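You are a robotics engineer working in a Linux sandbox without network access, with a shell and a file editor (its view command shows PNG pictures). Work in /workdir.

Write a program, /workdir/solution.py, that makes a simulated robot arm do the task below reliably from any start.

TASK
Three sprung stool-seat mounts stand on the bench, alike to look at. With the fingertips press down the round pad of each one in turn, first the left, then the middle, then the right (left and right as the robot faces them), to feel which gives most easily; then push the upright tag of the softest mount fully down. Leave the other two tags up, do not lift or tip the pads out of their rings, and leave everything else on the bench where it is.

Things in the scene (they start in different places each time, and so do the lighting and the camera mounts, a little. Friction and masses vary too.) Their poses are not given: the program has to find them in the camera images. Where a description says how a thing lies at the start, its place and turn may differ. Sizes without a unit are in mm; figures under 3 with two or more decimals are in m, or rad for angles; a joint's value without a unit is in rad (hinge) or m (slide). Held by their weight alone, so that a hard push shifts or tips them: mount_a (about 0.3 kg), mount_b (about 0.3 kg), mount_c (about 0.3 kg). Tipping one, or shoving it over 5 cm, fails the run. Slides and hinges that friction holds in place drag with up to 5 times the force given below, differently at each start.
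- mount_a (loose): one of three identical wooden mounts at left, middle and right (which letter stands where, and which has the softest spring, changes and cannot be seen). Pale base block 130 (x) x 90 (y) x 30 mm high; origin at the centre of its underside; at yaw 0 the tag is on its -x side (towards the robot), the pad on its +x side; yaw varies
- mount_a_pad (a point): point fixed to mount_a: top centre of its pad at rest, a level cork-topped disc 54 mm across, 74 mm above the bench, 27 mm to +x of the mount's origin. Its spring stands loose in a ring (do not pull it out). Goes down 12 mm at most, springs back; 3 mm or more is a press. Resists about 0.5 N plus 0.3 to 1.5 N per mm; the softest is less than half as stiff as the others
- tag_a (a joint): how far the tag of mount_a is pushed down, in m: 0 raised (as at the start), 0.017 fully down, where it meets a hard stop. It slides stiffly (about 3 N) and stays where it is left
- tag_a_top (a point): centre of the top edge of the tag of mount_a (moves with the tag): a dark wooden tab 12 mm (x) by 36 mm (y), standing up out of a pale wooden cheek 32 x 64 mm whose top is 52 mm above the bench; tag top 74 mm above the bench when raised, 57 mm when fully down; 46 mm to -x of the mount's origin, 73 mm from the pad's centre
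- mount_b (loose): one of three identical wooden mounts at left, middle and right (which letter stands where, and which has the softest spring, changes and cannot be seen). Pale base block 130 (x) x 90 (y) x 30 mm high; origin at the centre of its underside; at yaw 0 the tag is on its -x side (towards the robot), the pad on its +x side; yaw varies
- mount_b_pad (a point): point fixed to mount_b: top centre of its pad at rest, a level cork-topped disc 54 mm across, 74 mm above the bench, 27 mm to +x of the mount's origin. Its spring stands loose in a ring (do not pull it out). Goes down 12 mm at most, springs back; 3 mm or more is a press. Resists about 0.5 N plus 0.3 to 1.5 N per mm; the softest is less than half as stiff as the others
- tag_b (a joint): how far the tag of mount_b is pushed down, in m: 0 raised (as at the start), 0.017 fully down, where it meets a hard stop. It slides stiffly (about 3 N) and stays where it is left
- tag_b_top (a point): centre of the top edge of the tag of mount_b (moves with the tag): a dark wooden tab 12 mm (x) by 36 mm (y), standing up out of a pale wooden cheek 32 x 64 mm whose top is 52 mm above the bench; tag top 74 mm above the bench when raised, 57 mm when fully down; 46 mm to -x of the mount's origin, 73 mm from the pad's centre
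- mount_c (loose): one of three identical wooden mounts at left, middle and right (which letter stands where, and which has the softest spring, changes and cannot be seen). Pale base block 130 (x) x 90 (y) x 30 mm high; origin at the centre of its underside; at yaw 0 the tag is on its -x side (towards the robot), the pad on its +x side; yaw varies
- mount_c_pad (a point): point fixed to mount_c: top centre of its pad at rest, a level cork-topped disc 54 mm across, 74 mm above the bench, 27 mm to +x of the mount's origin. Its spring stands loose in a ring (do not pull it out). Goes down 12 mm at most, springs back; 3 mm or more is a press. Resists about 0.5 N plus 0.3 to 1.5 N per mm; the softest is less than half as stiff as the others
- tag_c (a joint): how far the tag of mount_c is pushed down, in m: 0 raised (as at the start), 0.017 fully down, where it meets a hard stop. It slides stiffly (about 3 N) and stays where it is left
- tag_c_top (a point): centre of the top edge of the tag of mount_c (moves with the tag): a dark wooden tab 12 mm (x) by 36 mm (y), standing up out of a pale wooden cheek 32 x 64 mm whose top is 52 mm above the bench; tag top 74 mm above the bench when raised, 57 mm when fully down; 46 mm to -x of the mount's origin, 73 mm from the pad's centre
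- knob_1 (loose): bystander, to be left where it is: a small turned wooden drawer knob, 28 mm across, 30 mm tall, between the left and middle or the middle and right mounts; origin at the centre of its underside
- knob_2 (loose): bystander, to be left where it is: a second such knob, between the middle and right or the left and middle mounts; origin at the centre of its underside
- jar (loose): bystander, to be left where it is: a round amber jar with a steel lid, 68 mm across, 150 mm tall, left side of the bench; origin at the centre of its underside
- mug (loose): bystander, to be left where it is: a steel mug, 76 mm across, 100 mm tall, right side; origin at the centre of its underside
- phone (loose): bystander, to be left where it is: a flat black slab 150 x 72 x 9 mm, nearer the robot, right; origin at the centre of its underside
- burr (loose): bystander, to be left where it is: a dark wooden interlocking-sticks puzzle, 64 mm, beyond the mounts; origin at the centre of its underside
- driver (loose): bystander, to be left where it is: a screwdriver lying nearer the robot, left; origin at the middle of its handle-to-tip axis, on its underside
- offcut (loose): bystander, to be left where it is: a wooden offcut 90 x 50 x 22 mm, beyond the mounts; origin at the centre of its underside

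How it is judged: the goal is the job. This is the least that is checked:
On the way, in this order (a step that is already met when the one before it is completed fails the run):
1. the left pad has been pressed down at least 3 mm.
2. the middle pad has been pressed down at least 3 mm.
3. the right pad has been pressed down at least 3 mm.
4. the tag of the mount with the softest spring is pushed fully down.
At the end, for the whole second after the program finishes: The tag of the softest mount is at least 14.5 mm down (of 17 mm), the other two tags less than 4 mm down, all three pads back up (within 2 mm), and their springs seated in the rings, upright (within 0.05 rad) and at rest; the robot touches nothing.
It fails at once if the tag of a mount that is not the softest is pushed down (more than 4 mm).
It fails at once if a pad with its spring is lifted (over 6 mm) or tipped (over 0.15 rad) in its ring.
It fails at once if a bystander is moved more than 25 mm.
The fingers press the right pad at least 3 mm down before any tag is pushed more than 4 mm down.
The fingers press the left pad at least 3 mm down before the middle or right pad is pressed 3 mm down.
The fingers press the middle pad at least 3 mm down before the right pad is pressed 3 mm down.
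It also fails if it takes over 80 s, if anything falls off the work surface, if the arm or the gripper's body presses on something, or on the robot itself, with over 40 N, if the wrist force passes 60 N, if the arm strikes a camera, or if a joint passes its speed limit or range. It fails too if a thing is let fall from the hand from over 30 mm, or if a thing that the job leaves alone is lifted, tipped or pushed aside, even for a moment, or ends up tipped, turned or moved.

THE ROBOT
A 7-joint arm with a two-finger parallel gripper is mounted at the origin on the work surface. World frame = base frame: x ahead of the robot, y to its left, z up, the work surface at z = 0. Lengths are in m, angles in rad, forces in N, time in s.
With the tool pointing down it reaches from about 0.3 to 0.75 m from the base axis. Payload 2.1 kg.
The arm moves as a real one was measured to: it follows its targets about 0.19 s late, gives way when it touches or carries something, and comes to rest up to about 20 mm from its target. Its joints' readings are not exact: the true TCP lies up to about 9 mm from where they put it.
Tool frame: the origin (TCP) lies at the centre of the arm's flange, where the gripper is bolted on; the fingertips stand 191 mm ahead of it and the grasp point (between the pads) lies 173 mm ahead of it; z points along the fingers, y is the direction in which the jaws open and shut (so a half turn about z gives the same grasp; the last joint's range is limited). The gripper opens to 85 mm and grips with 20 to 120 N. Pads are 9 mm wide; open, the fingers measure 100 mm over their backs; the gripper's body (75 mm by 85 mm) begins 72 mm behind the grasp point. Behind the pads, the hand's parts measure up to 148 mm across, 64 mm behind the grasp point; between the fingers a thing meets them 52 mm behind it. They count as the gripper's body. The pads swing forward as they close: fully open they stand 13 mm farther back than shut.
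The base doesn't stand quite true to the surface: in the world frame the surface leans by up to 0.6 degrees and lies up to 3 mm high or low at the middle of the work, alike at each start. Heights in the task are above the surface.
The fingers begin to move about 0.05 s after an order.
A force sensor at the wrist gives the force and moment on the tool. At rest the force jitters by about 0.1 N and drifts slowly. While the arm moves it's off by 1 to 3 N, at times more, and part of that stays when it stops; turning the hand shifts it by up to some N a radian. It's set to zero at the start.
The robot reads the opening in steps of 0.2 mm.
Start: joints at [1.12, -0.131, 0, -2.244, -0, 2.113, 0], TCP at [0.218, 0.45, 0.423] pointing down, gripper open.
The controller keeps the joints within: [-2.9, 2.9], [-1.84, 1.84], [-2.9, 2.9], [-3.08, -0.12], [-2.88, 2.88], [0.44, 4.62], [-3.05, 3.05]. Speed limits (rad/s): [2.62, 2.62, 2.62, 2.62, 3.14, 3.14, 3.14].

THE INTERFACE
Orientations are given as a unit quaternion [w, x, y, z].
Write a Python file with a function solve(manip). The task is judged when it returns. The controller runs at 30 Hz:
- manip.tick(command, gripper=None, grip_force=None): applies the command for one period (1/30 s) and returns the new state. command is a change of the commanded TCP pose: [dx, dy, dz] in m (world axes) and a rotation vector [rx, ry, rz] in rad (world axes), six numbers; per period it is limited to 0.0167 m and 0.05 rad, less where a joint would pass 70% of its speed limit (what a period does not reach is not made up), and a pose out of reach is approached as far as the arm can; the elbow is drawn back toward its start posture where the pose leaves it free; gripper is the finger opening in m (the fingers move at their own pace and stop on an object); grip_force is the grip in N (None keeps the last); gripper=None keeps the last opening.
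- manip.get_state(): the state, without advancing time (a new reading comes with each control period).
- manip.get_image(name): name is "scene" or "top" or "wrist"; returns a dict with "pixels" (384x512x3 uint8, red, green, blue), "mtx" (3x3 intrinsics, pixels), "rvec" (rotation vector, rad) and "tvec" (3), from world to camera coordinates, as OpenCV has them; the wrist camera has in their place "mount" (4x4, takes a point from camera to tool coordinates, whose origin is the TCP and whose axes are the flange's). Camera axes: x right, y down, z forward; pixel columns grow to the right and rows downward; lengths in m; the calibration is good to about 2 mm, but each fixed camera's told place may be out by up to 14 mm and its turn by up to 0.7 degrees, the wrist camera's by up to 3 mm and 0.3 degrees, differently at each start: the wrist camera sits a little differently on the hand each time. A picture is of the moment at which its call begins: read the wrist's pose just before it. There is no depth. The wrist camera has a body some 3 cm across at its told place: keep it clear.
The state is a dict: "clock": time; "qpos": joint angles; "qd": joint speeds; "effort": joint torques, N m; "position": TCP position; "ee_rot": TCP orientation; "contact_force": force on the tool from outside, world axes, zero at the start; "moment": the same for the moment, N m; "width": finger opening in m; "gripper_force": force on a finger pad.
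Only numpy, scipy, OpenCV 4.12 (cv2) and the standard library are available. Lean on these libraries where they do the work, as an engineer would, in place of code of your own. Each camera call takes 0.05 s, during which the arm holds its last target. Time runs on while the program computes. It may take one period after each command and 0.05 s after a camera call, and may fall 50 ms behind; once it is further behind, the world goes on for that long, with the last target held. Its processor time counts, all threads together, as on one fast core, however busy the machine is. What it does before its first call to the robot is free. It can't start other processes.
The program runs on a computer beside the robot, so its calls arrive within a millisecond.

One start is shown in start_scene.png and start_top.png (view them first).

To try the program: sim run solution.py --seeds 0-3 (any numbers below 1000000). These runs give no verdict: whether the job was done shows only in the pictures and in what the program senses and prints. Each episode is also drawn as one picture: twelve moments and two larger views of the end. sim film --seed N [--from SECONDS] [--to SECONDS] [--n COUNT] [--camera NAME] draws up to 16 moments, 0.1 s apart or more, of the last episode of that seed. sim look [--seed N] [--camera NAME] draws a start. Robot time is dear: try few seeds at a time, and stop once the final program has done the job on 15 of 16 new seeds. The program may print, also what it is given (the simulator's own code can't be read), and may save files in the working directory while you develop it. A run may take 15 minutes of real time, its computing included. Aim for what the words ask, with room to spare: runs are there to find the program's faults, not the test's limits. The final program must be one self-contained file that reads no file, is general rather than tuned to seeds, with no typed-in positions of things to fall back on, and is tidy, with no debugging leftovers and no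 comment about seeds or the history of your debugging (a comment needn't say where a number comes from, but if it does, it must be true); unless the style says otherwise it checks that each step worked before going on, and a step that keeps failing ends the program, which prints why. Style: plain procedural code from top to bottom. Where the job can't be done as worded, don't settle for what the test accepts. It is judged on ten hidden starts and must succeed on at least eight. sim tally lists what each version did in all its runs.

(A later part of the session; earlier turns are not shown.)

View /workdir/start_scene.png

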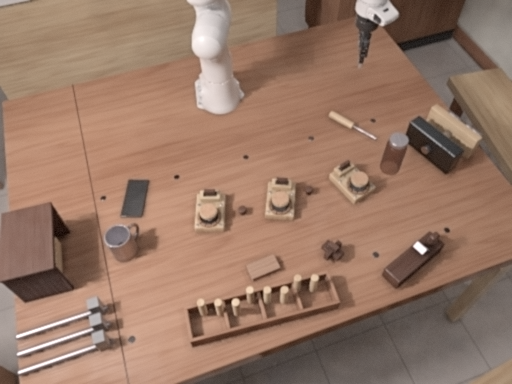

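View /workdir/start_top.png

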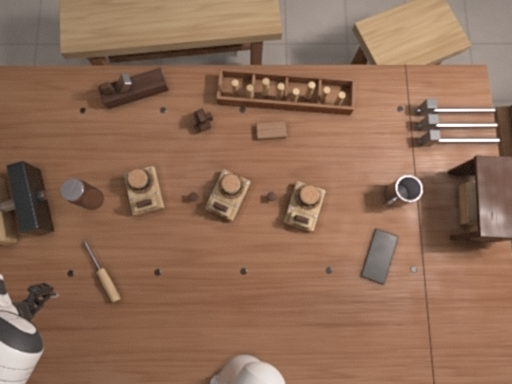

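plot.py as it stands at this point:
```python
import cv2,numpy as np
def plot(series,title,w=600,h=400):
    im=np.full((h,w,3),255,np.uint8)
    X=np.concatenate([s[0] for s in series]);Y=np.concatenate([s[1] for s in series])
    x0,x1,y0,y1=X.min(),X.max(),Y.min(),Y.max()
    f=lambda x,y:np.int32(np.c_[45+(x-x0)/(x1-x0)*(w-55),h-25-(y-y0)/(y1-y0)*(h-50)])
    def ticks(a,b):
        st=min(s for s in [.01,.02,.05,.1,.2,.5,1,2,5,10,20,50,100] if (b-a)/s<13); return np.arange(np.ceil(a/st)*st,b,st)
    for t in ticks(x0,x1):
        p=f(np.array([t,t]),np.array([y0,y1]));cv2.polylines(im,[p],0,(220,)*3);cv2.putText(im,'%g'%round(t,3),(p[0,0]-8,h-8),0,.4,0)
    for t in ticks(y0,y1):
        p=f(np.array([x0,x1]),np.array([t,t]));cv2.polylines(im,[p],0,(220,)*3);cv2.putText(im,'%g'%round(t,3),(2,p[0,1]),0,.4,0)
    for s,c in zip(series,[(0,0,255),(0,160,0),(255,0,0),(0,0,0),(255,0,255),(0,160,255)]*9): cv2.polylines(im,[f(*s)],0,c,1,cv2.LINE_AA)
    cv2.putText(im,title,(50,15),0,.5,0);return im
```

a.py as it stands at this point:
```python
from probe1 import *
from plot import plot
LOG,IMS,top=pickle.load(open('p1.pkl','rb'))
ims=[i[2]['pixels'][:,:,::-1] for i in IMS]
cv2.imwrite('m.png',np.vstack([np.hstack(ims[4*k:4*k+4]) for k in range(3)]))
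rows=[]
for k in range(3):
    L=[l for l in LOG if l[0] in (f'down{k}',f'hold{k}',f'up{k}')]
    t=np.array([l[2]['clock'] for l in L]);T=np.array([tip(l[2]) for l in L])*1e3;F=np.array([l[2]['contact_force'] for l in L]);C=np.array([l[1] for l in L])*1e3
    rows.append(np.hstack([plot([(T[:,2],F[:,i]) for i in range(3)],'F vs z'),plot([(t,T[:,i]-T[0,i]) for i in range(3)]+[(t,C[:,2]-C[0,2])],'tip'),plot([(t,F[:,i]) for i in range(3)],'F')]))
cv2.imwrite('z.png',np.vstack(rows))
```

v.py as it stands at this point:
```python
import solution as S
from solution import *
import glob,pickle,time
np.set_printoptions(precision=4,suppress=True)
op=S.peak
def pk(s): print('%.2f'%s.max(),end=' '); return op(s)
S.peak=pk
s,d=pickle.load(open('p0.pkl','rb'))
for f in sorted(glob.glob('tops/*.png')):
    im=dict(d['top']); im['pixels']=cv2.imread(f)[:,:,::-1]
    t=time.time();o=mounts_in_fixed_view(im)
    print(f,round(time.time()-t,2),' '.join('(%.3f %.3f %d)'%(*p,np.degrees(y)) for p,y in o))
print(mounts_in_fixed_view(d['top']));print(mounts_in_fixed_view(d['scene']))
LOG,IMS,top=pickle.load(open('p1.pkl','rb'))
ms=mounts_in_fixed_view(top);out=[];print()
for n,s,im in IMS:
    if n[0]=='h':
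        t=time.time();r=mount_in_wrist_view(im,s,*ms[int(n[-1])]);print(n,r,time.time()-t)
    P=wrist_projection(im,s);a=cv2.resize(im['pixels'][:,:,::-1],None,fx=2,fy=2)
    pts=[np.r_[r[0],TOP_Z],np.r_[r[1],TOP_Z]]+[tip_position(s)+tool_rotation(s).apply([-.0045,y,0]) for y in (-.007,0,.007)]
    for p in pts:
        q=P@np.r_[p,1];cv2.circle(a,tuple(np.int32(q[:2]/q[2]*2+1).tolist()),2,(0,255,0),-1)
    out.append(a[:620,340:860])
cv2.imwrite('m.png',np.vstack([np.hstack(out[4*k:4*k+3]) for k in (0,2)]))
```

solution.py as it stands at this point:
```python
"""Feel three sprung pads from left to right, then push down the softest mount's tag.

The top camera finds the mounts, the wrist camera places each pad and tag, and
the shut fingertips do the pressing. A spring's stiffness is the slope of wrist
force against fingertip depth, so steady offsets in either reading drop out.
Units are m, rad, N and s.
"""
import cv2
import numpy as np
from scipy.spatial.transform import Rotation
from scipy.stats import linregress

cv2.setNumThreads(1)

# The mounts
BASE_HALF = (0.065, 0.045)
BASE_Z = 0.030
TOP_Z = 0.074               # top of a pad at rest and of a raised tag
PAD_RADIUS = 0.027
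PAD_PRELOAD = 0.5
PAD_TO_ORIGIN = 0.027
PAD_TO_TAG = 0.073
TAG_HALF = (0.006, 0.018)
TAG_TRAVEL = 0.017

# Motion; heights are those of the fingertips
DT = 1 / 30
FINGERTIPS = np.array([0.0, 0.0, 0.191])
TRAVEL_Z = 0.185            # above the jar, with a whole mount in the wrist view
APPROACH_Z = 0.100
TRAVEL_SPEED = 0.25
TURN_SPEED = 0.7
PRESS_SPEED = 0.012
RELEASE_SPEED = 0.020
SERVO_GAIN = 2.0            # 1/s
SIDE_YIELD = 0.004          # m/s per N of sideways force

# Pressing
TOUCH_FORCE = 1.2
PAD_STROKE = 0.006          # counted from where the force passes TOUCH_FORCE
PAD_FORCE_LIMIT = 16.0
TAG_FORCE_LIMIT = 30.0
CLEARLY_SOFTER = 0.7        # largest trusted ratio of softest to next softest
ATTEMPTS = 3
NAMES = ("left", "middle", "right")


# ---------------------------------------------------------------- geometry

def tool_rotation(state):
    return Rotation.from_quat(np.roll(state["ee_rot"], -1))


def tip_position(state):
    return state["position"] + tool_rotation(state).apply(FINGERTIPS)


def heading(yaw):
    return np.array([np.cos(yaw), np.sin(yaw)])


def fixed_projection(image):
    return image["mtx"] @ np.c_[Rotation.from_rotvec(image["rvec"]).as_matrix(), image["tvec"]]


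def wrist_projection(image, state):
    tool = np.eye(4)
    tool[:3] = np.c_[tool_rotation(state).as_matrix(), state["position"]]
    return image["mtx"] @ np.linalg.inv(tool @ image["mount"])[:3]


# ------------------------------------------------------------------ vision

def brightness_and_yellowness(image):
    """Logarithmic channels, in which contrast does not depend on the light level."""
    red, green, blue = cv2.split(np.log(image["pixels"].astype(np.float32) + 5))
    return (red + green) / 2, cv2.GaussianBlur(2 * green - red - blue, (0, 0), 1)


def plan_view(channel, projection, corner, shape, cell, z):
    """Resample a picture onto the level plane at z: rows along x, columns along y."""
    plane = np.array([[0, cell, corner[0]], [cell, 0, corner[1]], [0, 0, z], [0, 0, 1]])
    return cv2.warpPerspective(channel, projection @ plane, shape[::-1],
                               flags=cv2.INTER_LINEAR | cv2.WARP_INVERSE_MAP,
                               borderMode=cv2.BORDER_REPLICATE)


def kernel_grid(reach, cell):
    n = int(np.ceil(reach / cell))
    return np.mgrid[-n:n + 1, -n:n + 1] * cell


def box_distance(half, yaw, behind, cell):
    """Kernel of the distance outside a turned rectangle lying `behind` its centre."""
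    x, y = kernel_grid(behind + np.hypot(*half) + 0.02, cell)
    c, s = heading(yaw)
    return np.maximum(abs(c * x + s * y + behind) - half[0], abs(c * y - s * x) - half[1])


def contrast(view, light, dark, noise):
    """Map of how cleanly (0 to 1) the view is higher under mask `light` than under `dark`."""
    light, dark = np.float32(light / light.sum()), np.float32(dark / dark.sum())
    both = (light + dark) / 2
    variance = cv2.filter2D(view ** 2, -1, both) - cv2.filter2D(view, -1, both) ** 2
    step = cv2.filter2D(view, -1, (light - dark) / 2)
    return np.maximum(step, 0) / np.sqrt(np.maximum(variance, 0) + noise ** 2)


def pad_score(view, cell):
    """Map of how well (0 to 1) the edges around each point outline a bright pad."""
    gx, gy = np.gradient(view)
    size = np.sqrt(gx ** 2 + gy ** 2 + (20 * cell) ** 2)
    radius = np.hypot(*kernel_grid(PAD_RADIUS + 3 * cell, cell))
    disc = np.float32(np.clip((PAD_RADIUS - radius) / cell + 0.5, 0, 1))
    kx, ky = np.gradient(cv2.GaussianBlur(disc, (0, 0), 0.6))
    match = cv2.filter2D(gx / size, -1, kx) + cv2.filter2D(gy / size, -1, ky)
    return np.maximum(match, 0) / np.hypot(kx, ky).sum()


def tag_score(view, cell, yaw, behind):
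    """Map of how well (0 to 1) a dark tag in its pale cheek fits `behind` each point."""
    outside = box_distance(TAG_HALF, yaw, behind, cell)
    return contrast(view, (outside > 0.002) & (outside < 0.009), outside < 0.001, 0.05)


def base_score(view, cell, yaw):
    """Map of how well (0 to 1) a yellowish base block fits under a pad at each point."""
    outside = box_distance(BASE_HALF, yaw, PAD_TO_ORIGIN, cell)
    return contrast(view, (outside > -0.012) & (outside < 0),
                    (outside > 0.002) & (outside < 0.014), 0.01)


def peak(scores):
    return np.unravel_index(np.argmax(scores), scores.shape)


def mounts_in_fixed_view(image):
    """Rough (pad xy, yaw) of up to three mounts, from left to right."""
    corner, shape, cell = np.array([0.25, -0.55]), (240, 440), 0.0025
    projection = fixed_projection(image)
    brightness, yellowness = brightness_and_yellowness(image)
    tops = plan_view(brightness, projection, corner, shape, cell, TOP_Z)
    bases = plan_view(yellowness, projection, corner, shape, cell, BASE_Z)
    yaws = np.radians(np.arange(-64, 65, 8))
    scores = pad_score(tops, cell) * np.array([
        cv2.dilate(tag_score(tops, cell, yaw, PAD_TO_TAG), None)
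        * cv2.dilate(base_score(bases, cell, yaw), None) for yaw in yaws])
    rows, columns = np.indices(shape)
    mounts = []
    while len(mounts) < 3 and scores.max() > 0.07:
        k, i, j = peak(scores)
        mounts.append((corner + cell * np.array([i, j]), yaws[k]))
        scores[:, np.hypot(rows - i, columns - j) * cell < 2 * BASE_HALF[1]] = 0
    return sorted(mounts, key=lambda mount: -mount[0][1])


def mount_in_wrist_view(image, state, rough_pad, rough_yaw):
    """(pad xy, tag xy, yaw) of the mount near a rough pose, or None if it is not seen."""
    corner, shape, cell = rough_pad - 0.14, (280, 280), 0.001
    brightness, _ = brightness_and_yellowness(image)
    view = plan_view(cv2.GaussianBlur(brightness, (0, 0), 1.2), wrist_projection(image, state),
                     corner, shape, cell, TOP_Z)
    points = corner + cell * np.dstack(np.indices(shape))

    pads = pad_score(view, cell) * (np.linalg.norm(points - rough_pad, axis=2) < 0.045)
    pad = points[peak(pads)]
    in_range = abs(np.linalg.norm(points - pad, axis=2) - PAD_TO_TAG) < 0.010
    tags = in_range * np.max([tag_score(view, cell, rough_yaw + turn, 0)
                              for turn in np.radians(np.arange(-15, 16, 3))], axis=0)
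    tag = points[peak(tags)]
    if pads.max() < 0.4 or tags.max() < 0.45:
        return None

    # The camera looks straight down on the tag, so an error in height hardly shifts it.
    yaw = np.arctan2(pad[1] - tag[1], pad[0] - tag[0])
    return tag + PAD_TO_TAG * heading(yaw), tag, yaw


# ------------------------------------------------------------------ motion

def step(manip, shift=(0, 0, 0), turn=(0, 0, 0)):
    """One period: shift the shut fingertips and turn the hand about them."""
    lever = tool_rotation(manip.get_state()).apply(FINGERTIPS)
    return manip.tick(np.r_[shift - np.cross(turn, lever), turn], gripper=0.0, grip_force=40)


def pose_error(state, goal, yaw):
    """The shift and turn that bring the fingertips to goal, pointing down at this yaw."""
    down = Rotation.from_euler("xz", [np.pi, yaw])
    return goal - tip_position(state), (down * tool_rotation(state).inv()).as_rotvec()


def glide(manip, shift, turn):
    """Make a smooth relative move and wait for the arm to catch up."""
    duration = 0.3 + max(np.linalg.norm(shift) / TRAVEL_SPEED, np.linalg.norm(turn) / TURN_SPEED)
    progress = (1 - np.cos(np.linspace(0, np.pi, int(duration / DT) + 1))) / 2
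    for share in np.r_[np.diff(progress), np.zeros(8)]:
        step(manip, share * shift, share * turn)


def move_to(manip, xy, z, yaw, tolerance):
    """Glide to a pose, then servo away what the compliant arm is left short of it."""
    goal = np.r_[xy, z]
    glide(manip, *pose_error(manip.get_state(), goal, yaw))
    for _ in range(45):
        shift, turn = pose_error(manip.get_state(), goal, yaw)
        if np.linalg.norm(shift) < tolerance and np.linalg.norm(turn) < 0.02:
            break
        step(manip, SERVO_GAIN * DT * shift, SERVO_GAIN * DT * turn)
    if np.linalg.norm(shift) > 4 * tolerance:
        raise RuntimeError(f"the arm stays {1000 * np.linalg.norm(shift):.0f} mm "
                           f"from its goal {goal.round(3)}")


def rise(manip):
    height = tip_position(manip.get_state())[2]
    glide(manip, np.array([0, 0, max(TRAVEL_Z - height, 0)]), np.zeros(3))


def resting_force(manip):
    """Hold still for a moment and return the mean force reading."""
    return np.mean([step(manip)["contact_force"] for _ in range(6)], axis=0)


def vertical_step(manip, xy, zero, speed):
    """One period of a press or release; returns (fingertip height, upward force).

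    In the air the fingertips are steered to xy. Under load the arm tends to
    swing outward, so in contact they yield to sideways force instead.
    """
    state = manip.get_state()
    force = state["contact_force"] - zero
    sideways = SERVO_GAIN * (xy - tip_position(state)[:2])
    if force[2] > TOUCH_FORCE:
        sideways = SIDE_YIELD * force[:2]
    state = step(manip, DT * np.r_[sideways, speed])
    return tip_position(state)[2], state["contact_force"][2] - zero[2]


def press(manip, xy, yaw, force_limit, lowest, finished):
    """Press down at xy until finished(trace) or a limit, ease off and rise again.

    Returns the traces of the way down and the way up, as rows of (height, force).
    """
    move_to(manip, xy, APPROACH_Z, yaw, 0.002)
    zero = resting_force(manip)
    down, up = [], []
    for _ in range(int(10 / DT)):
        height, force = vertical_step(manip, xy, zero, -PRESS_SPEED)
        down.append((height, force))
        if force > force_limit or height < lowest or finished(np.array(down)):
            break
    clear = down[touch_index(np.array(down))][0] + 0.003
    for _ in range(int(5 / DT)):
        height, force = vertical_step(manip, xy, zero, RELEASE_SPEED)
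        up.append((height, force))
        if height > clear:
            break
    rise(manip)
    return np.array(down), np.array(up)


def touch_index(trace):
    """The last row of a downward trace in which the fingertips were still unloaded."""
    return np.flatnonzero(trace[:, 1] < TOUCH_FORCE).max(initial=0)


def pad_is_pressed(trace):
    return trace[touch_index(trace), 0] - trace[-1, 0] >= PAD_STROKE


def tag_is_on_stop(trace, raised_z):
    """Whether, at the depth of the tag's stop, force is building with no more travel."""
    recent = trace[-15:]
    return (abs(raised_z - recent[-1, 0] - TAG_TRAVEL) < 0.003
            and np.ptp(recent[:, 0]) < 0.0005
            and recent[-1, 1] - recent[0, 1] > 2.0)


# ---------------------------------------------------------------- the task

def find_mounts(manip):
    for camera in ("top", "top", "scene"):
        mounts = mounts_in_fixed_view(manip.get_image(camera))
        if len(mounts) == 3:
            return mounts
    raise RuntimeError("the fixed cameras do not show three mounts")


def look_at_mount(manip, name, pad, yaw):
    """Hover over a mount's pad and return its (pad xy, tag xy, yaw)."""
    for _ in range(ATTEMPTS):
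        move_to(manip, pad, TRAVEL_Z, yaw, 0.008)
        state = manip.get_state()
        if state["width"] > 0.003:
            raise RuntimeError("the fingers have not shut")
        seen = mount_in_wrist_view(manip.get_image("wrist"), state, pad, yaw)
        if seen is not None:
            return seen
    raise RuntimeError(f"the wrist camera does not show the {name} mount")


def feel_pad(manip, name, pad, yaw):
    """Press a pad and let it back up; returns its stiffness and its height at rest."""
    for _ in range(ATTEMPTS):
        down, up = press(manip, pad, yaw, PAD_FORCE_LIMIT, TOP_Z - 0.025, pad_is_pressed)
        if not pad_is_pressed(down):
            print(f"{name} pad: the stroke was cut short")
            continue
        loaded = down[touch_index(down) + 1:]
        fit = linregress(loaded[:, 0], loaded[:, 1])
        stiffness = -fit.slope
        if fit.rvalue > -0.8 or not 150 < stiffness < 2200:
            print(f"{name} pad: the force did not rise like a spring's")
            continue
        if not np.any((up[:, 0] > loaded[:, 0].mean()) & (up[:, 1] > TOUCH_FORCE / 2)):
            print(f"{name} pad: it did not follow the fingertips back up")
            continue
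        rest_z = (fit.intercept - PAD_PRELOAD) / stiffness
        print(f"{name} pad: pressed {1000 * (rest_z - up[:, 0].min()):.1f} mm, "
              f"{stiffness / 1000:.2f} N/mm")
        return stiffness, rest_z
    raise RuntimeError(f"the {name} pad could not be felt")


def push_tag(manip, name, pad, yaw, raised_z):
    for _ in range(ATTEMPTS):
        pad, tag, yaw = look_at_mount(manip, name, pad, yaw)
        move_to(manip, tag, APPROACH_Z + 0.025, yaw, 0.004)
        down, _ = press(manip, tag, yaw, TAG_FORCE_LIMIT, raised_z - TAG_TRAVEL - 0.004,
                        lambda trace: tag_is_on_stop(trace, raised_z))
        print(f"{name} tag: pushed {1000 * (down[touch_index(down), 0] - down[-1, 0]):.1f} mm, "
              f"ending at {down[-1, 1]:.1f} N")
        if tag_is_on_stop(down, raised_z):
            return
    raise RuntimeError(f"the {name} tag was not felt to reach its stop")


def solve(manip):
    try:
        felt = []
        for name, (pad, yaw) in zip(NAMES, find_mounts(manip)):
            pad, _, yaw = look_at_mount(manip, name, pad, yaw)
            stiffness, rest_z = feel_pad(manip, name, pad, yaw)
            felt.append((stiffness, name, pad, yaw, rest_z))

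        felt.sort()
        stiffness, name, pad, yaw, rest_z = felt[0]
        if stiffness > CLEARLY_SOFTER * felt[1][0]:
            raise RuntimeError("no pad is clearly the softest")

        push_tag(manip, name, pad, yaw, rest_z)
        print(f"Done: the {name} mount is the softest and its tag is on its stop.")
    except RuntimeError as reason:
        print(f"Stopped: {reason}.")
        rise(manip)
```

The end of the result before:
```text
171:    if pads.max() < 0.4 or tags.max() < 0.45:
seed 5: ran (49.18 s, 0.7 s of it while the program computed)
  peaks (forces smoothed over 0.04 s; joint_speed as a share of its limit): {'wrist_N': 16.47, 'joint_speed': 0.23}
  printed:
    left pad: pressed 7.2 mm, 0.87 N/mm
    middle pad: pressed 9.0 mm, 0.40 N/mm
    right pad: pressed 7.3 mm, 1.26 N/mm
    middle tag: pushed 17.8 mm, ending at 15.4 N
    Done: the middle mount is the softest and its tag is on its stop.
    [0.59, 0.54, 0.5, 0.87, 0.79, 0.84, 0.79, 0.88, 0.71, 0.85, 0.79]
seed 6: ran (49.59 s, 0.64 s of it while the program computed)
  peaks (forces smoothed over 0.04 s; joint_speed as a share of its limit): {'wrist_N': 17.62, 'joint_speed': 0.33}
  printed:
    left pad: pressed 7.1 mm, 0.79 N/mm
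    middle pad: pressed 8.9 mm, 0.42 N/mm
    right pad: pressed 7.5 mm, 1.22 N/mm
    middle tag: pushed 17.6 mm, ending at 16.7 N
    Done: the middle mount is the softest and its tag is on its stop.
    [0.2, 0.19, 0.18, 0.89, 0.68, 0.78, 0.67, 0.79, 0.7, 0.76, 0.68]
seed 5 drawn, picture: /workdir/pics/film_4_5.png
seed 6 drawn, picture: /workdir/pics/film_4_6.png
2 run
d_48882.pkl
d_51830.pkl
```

```bash
cd /workdir; cat > a.py <<'E'
from solution import *
from plot import plot
import pickle,glob
rows=[];ims=[]
for f in sorted(glob.glob('d_*.pkl')):
    D=pickle.load(open(f,'rb'));ims.append(np.hstack([i[:,100:450,::-1] for i in D['ims'][:4]]))
    for k in (2,3):
        xy,a,b,(dn,up)=D['press'][k];L=D['log'][a:b]
        t=np.array([s['clock'] for s in L]);T=np.array([tip_position(s) for s in L])*1e3;F=np.array([s['contact_force'] for s in L])
        rows.append(np.hstack([plot([(T[T[:,2]<100,2],F[T[:,2]<100,i]) for i in range(3)],'F vs z',500,300),plot([(t,T[:,i]-xy[i]*1e3) for i in range(2)],'xy err',500,300),plot([(t,F[:,i]) for i in range(3)],'F',500,300)]))
cv2.imwrite('z.png',np.vstack(rows));cv2.imwrite('m.png',np.vstack(ims))
E
python3 a.py
```

View /workdir/z.png

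View /workdir/m.png

View /workdir/pics/film_4_5.png

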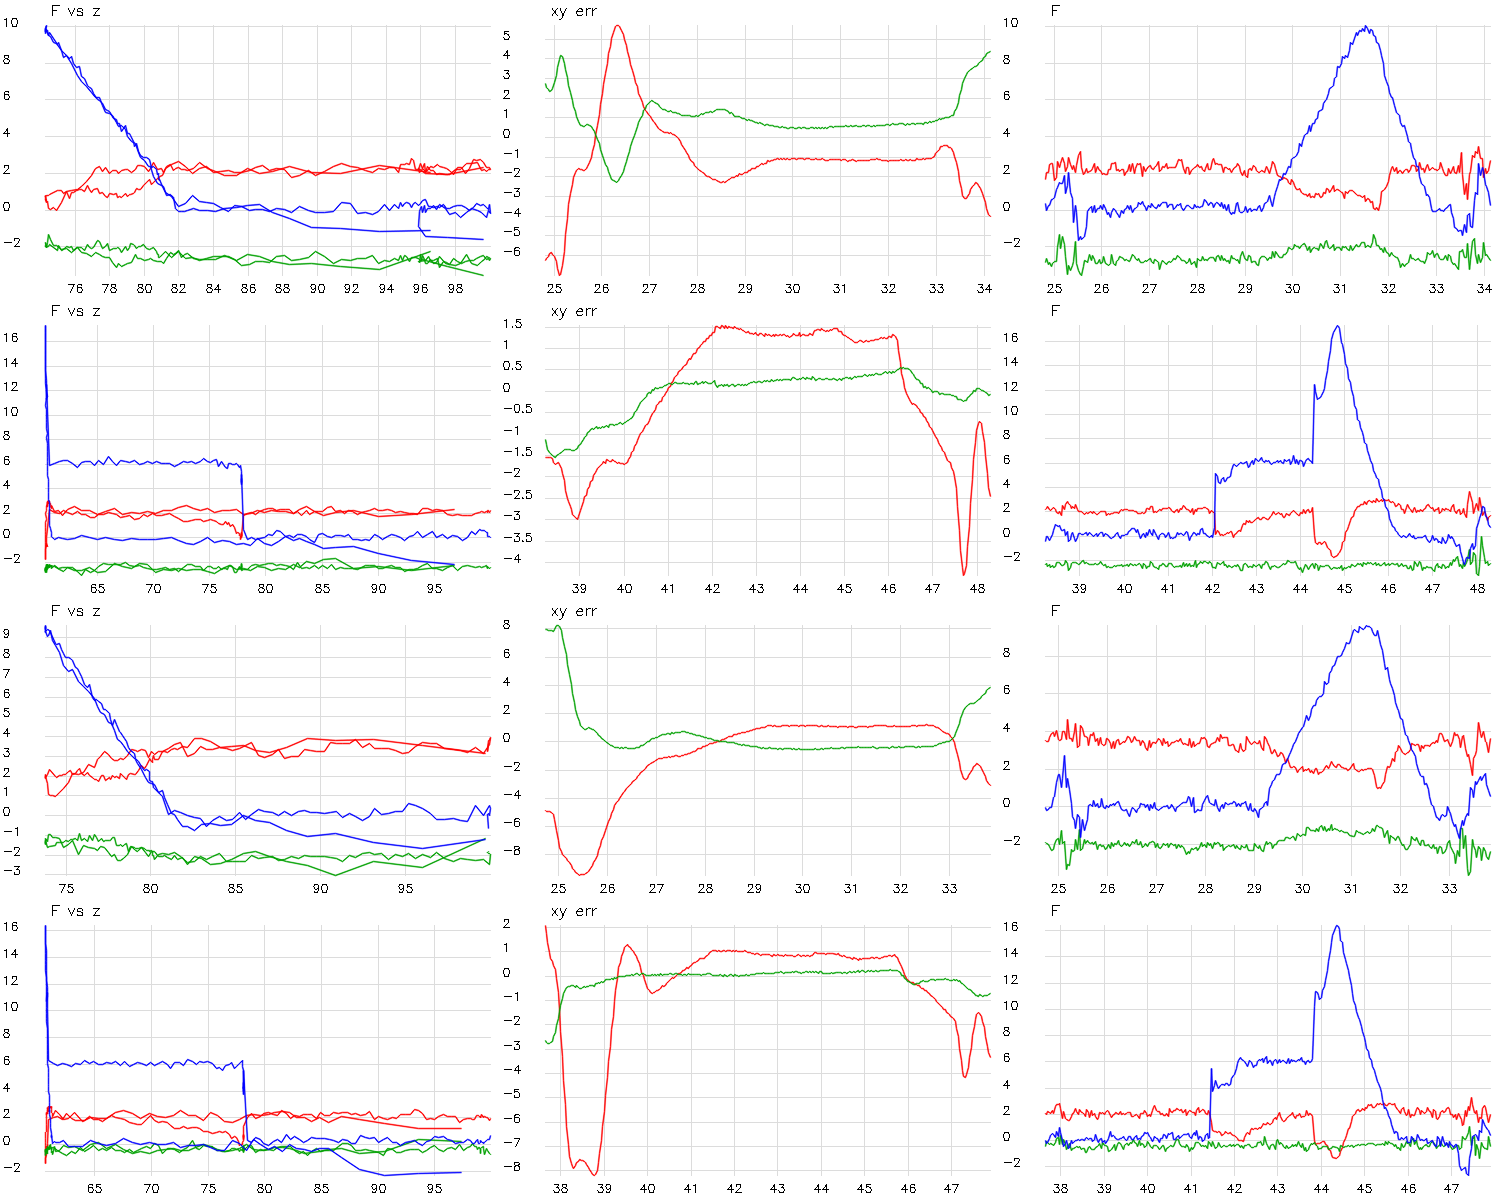

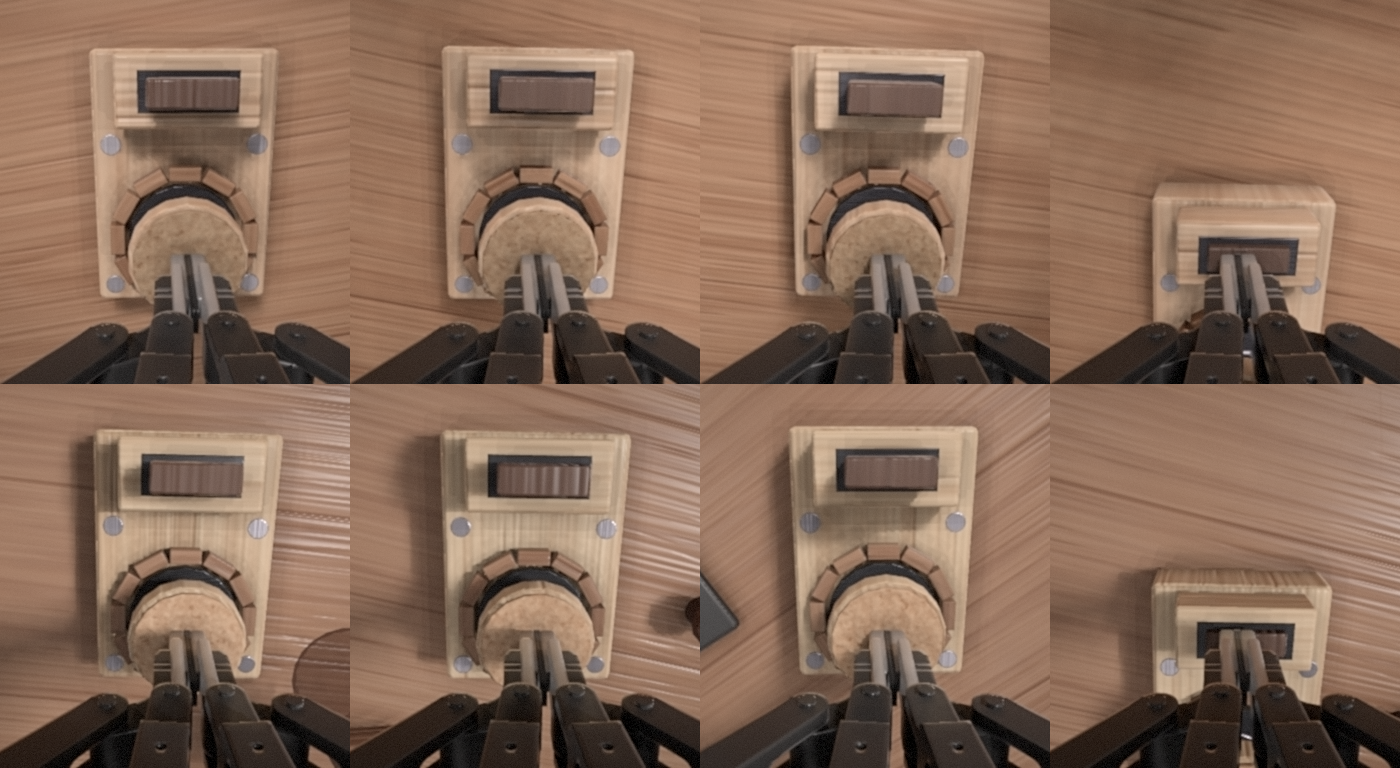

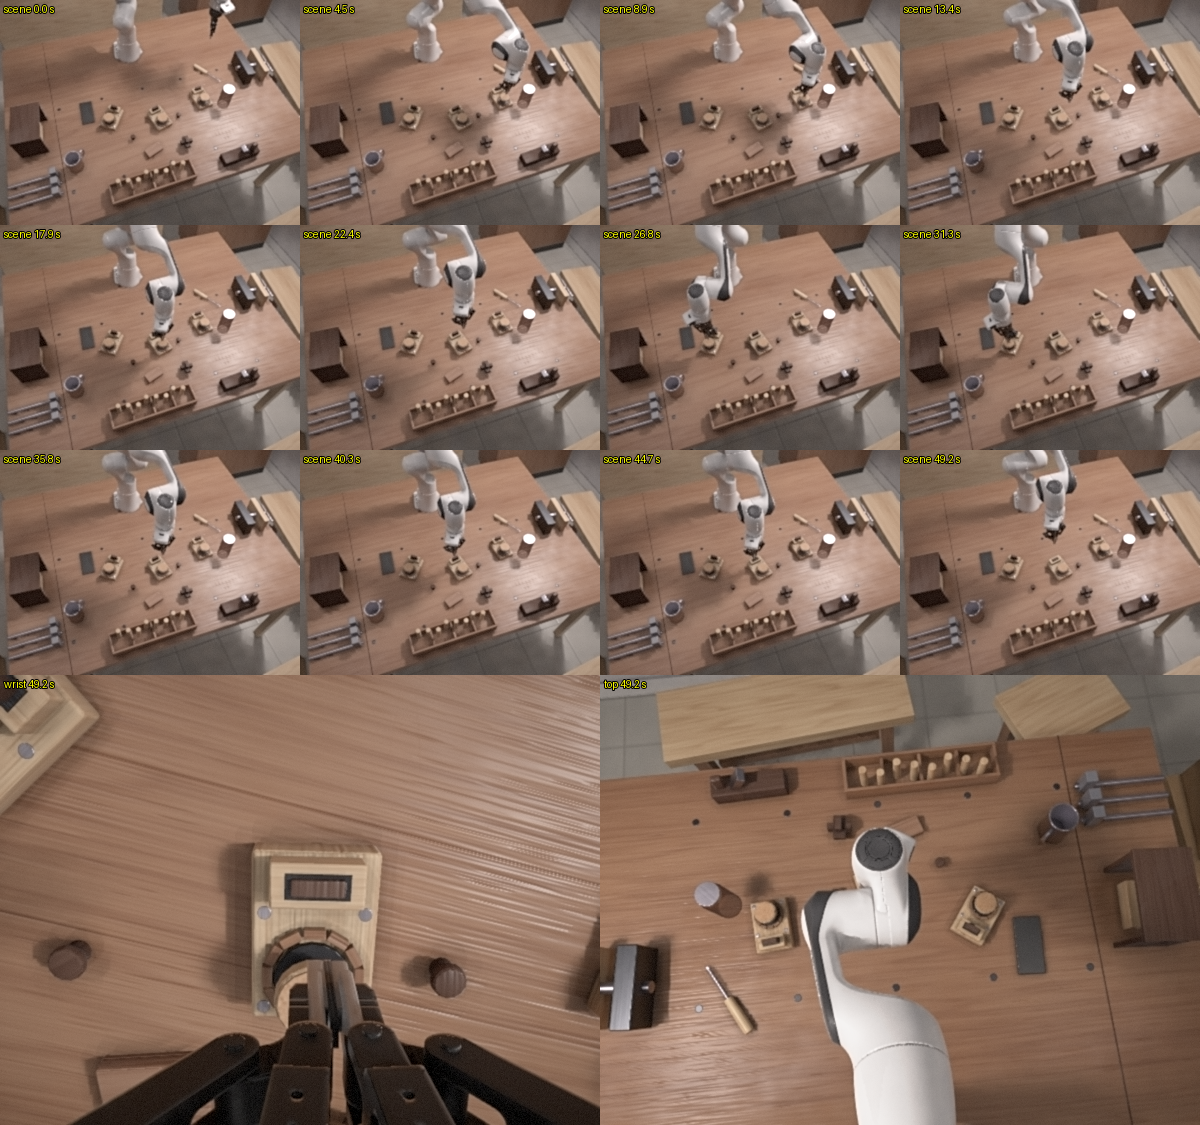

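```bash
cd /workdir; for s in $(seq 12 51); do p=$(sim look --seed $s --camera top | awk '{print $2}'); cp $p tops/$s.png; done
cat > v.py <<'E'
import glob,pickle,numpy as np,cv2
S={};exec(open('solution.py').read().replace('len(mounts) < 3 and scores.max() >','len(mounts) < 4 or 0 >'),S)
op=S['peak'];sc=[]
def pk(s): sc.append(s.max()); return op(s)
S['peak']=pk
s,d=pickle.load(open('p0.pkl','rb'));R=[]
for f in sorted(glob.glob('tops/*.png')):
    im=dict(d['top']); im['pixels']=cv2.imread(f)[:,:,::-1];sc.clear()
    o=S['mounts_in_fixed_view'](im)
    R.append((sc[2]/sc[3],np.round(sc,2),f,' '.join('(%.2f %.2f %d)'%(*p,np.degrees(y)) for p,y in o)))
R.sort(key=lambda r:r[0])
for r in R[:14]:print(*r)
I=[cv2.imread(r[2])[110:290,30:230] for r in R[:50]]
cv2.imwrite('m.png',np.vstack([np.hstack(I[10*k:10*k+10]) for k in range(5)]))
E
python3 v.py
```

View /workdir/m.png

```text
2.4296706 [0.4  0.35 0.2  0.08] tops/42.png (0.58 0.17 8) (0.52 -0.01 16) (0.73 -0.06 -56) (0.55 -0.28 16)
3.363582 [0.36 0.31 0.27 0.08] tops/25.png (0.55 0.14 0) (0.56 -0.10 8) (0.76 -0.17 -64) (0.55 -0.36 -8)
3.5882545 [0.42 0.42 0.27 0.07] tops/28.png (0.51 0.28 24) (0.51 -0.02 -8) (0.58 -0.20 32) (0.83 -0.27 0)
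3.808398 [0.39 0.39 0.17 0.04] tops/49.png (0.41 0.31 32) (0.59 0.28 24) (0.56 -0.08 -24) (0.45 -0.29 -24)
4.6343045 [0.56 0.37 0.36 0.08] tops/14.png (0.53 0.28 0) (0.57 0.07 32) (0.74 -0.06 -64) (0.63 -0.17 24)
5.120746 [0.47 0.33 0.33 0.06] tops/38.png (0.55 0.09 -8) (0.69 -0.06 -32) (0.53 -0.36 8) (0.70 -0.51 -64)
5.4121394 [0.47 0.47 0.33 0.06] tops/19.png (0.57 0.20 8) (0.55 0.01 -24) (0.63 -0.28 8) (0.60 -0.41 40)
5.4711337 [0.44 0.35 0.3  0.06] tops/47.png (0.56 0.26 24) (0.70 0.08 -8) (0.63 -0.27 24) (0.68 -0.49 -40)
5.514935 [0.2  0.19 0.18 0.03] tops/6.png (0.37 0.28 -40) (0.49 0.26 -8) (0.51 0.04 8) (0.51 -0.29 0)
5.544254 [0.45 0.39 0.32 0.06] tops/7.png (0.61 0.19 -8) (0.58 -0.05 8) (0.66 -0.26 -8) (0.83 -0.29 0)
5.8478346 [0.66 0.6  0.49 0.08] tops/51.png (0.62 0.32 -8) (0.62 0.09 16) (0.69 -0.09 64) (0.52 -0.16 16)
5.904694 [0.5  0.46 0.25 0.04] tops/2.png (0.41 0.28 -16) (0.57 -0.12 -32) (0.70 -0.20 32) (0.49 -0.34 -24)
6.138608 [0.4  0.34 0.26 0.04] tops/3.png (0.49 0.21 8) (0.60 -0.11 0) (0.77 -0.17 0) (0.60 -0.28 -8)
6.3906736 [0.63 0.57 0.43 0.07] tops/13.png (0.60 0.31 32) (0.50 0.07 -16) (0.79 -0.11 0) (0.61 -0.12 -8)
```

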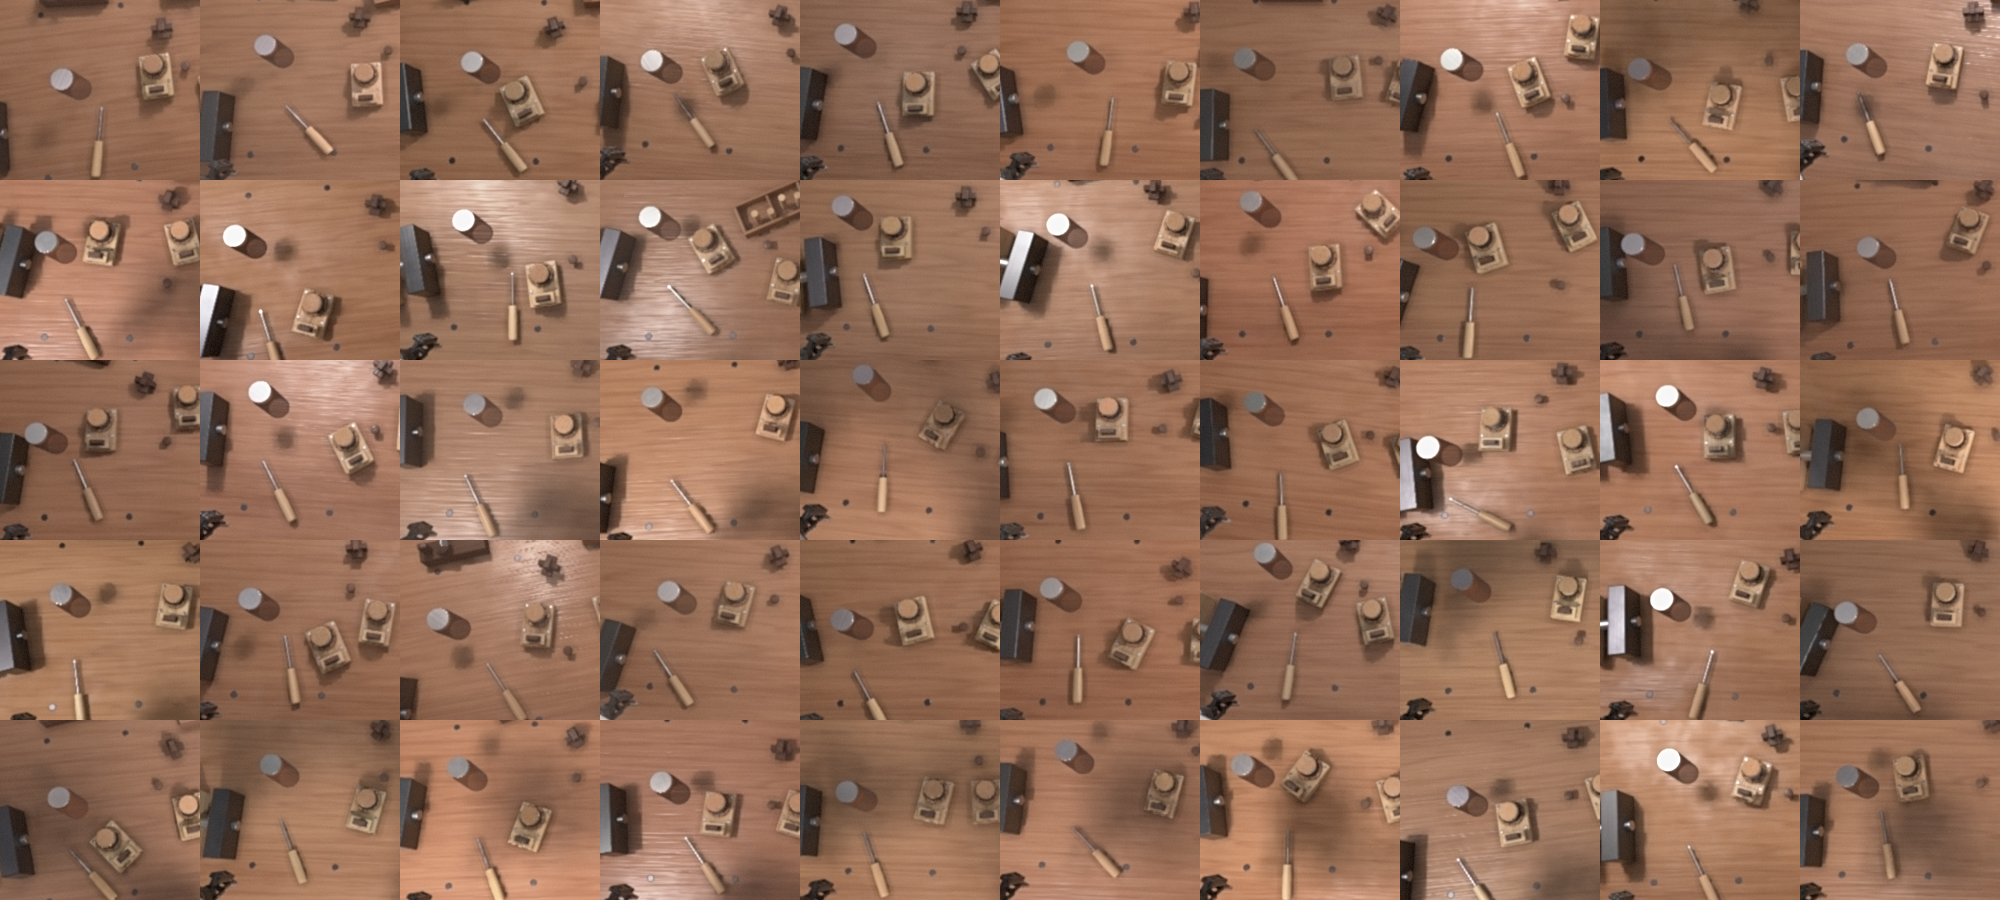

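```bash
cd /workdir; python3 - <<'E'
s=open('solution.py').read()
def rep(a,b):
    global s
    assert s.count(a)==1,a
    s=s.replace(a,b)
rep("scores.max() > 0.07","scores.max() > 0.09")
rep("for _ in range(45):","for _ in range(int(2.5 / DT)):")
rep('''(pad xy, tag xy, yaw)."""
    for _ in range(ATTEMPTS):
        move_to(manip, pad, TRAVEL_Z''','''(pad xy, tag xy, yaw).

    A failed look is repeated from either side, where glare falls differently.
    """
    for aside in (0.0, -0.03, 0.03):
        move_to(manip, pad + aside * heading(yaw + np.pi / 2), TRAVEL_Z''')
open('solution.py','w').write(s)
E
sim run solution.py --seeds 13; sim run solution.py --seeds 47
```

```text
seed 13: ran (47.17 s, 0.72 s of it while the program computed)
  peaks (forces smoothed over 0.04 s; joint_speed as a share of its limit): {'wrist_N': 16.06, 'joint_speed': 0.27}
  printed:
    left pad: pressed 7.1 mm, 0.80 N/mm
    middle pad: pressed 8.5 mm, 0.44 N/mm
    right pad: pressed 7.4 mm, 1.21 N/mm
    middle tag: pushed 17.8 mm, ending at 14.5 N
    Done: the middle mount is the softest and its tag is on its stop.
seed 13 drawn, picture: /workdir/pics/film_5_13.png
1 run
seed 47: ran (51.93 s, 0.61 s of it while the program computed)
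  peaks (forces smoothed over 0.04 s; joint_speed as a share of its limit): {'wrist_N': 21.2, 'joint_speed': 0.32}
  printed:
    left pad: pressed 9.0 mm, 0.36 N/mm
    middle pad: pressed 7.4 mm, 1.21 N/mm
    right pad: pressed 8.0 mm, 0.79 N/mm
    left tag: pushed 18.1 mm, ending at 19.9 N
    Done: the left mount is the softest and its tag is on its stop.
seed 47 drawn, picture: /workdir/pics/film_6_47.png
1 run
```

View /workdir/pics/film_5_13.png

```bash
cd /workdir; sim film --seed 13 --from 3 --to 12 --n 8 --camera wrist; cp $(ls -t pics/*.png | head -1) m.png
```

View /workdir/m.png

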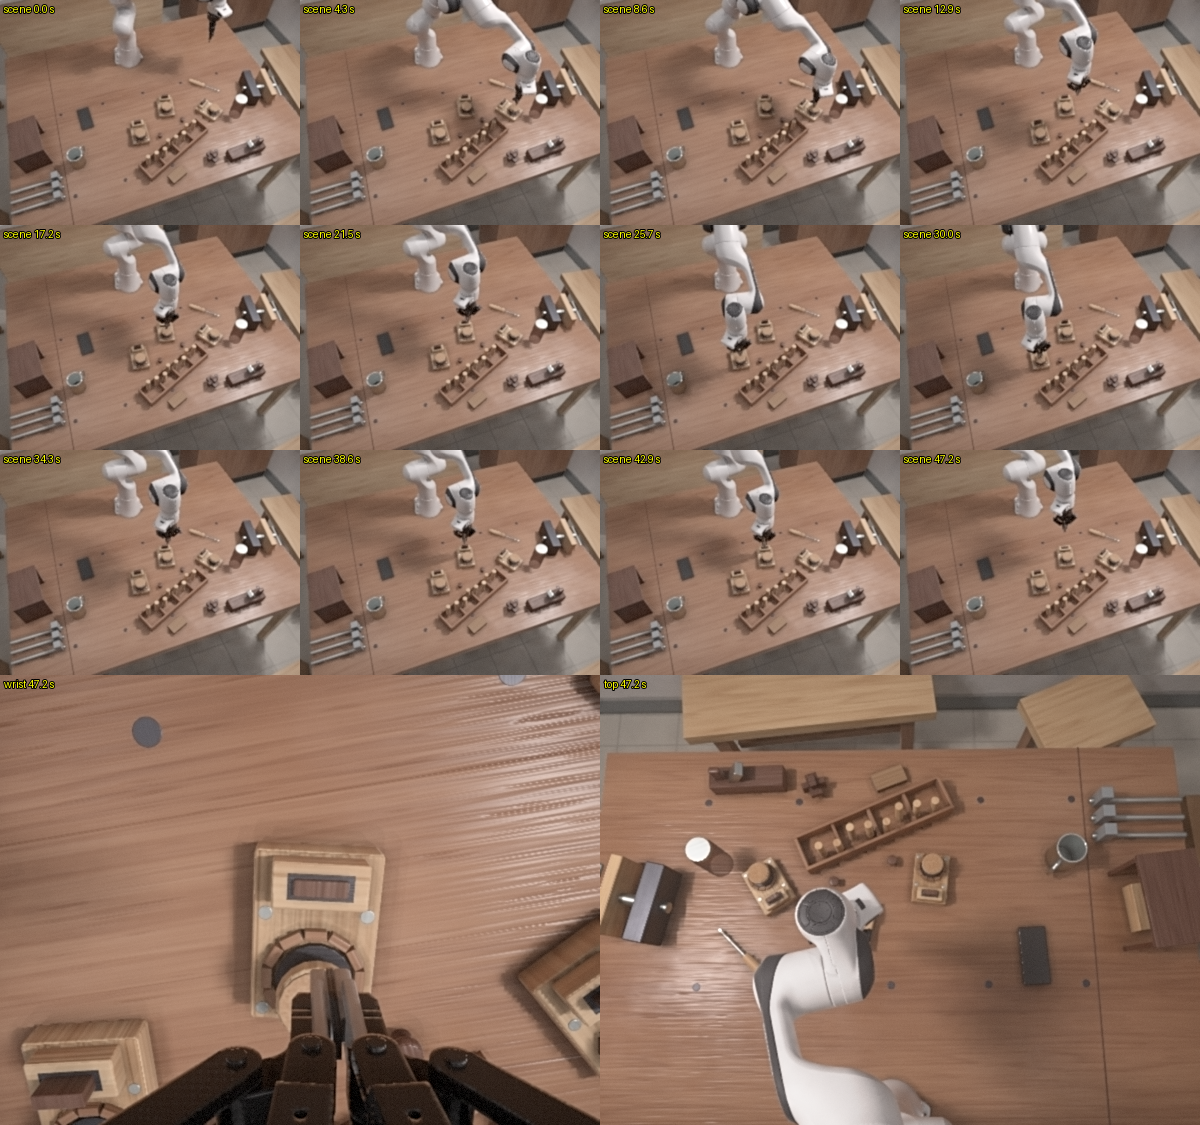

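```text
picture: /workdir/pics/part_0_13.png
```

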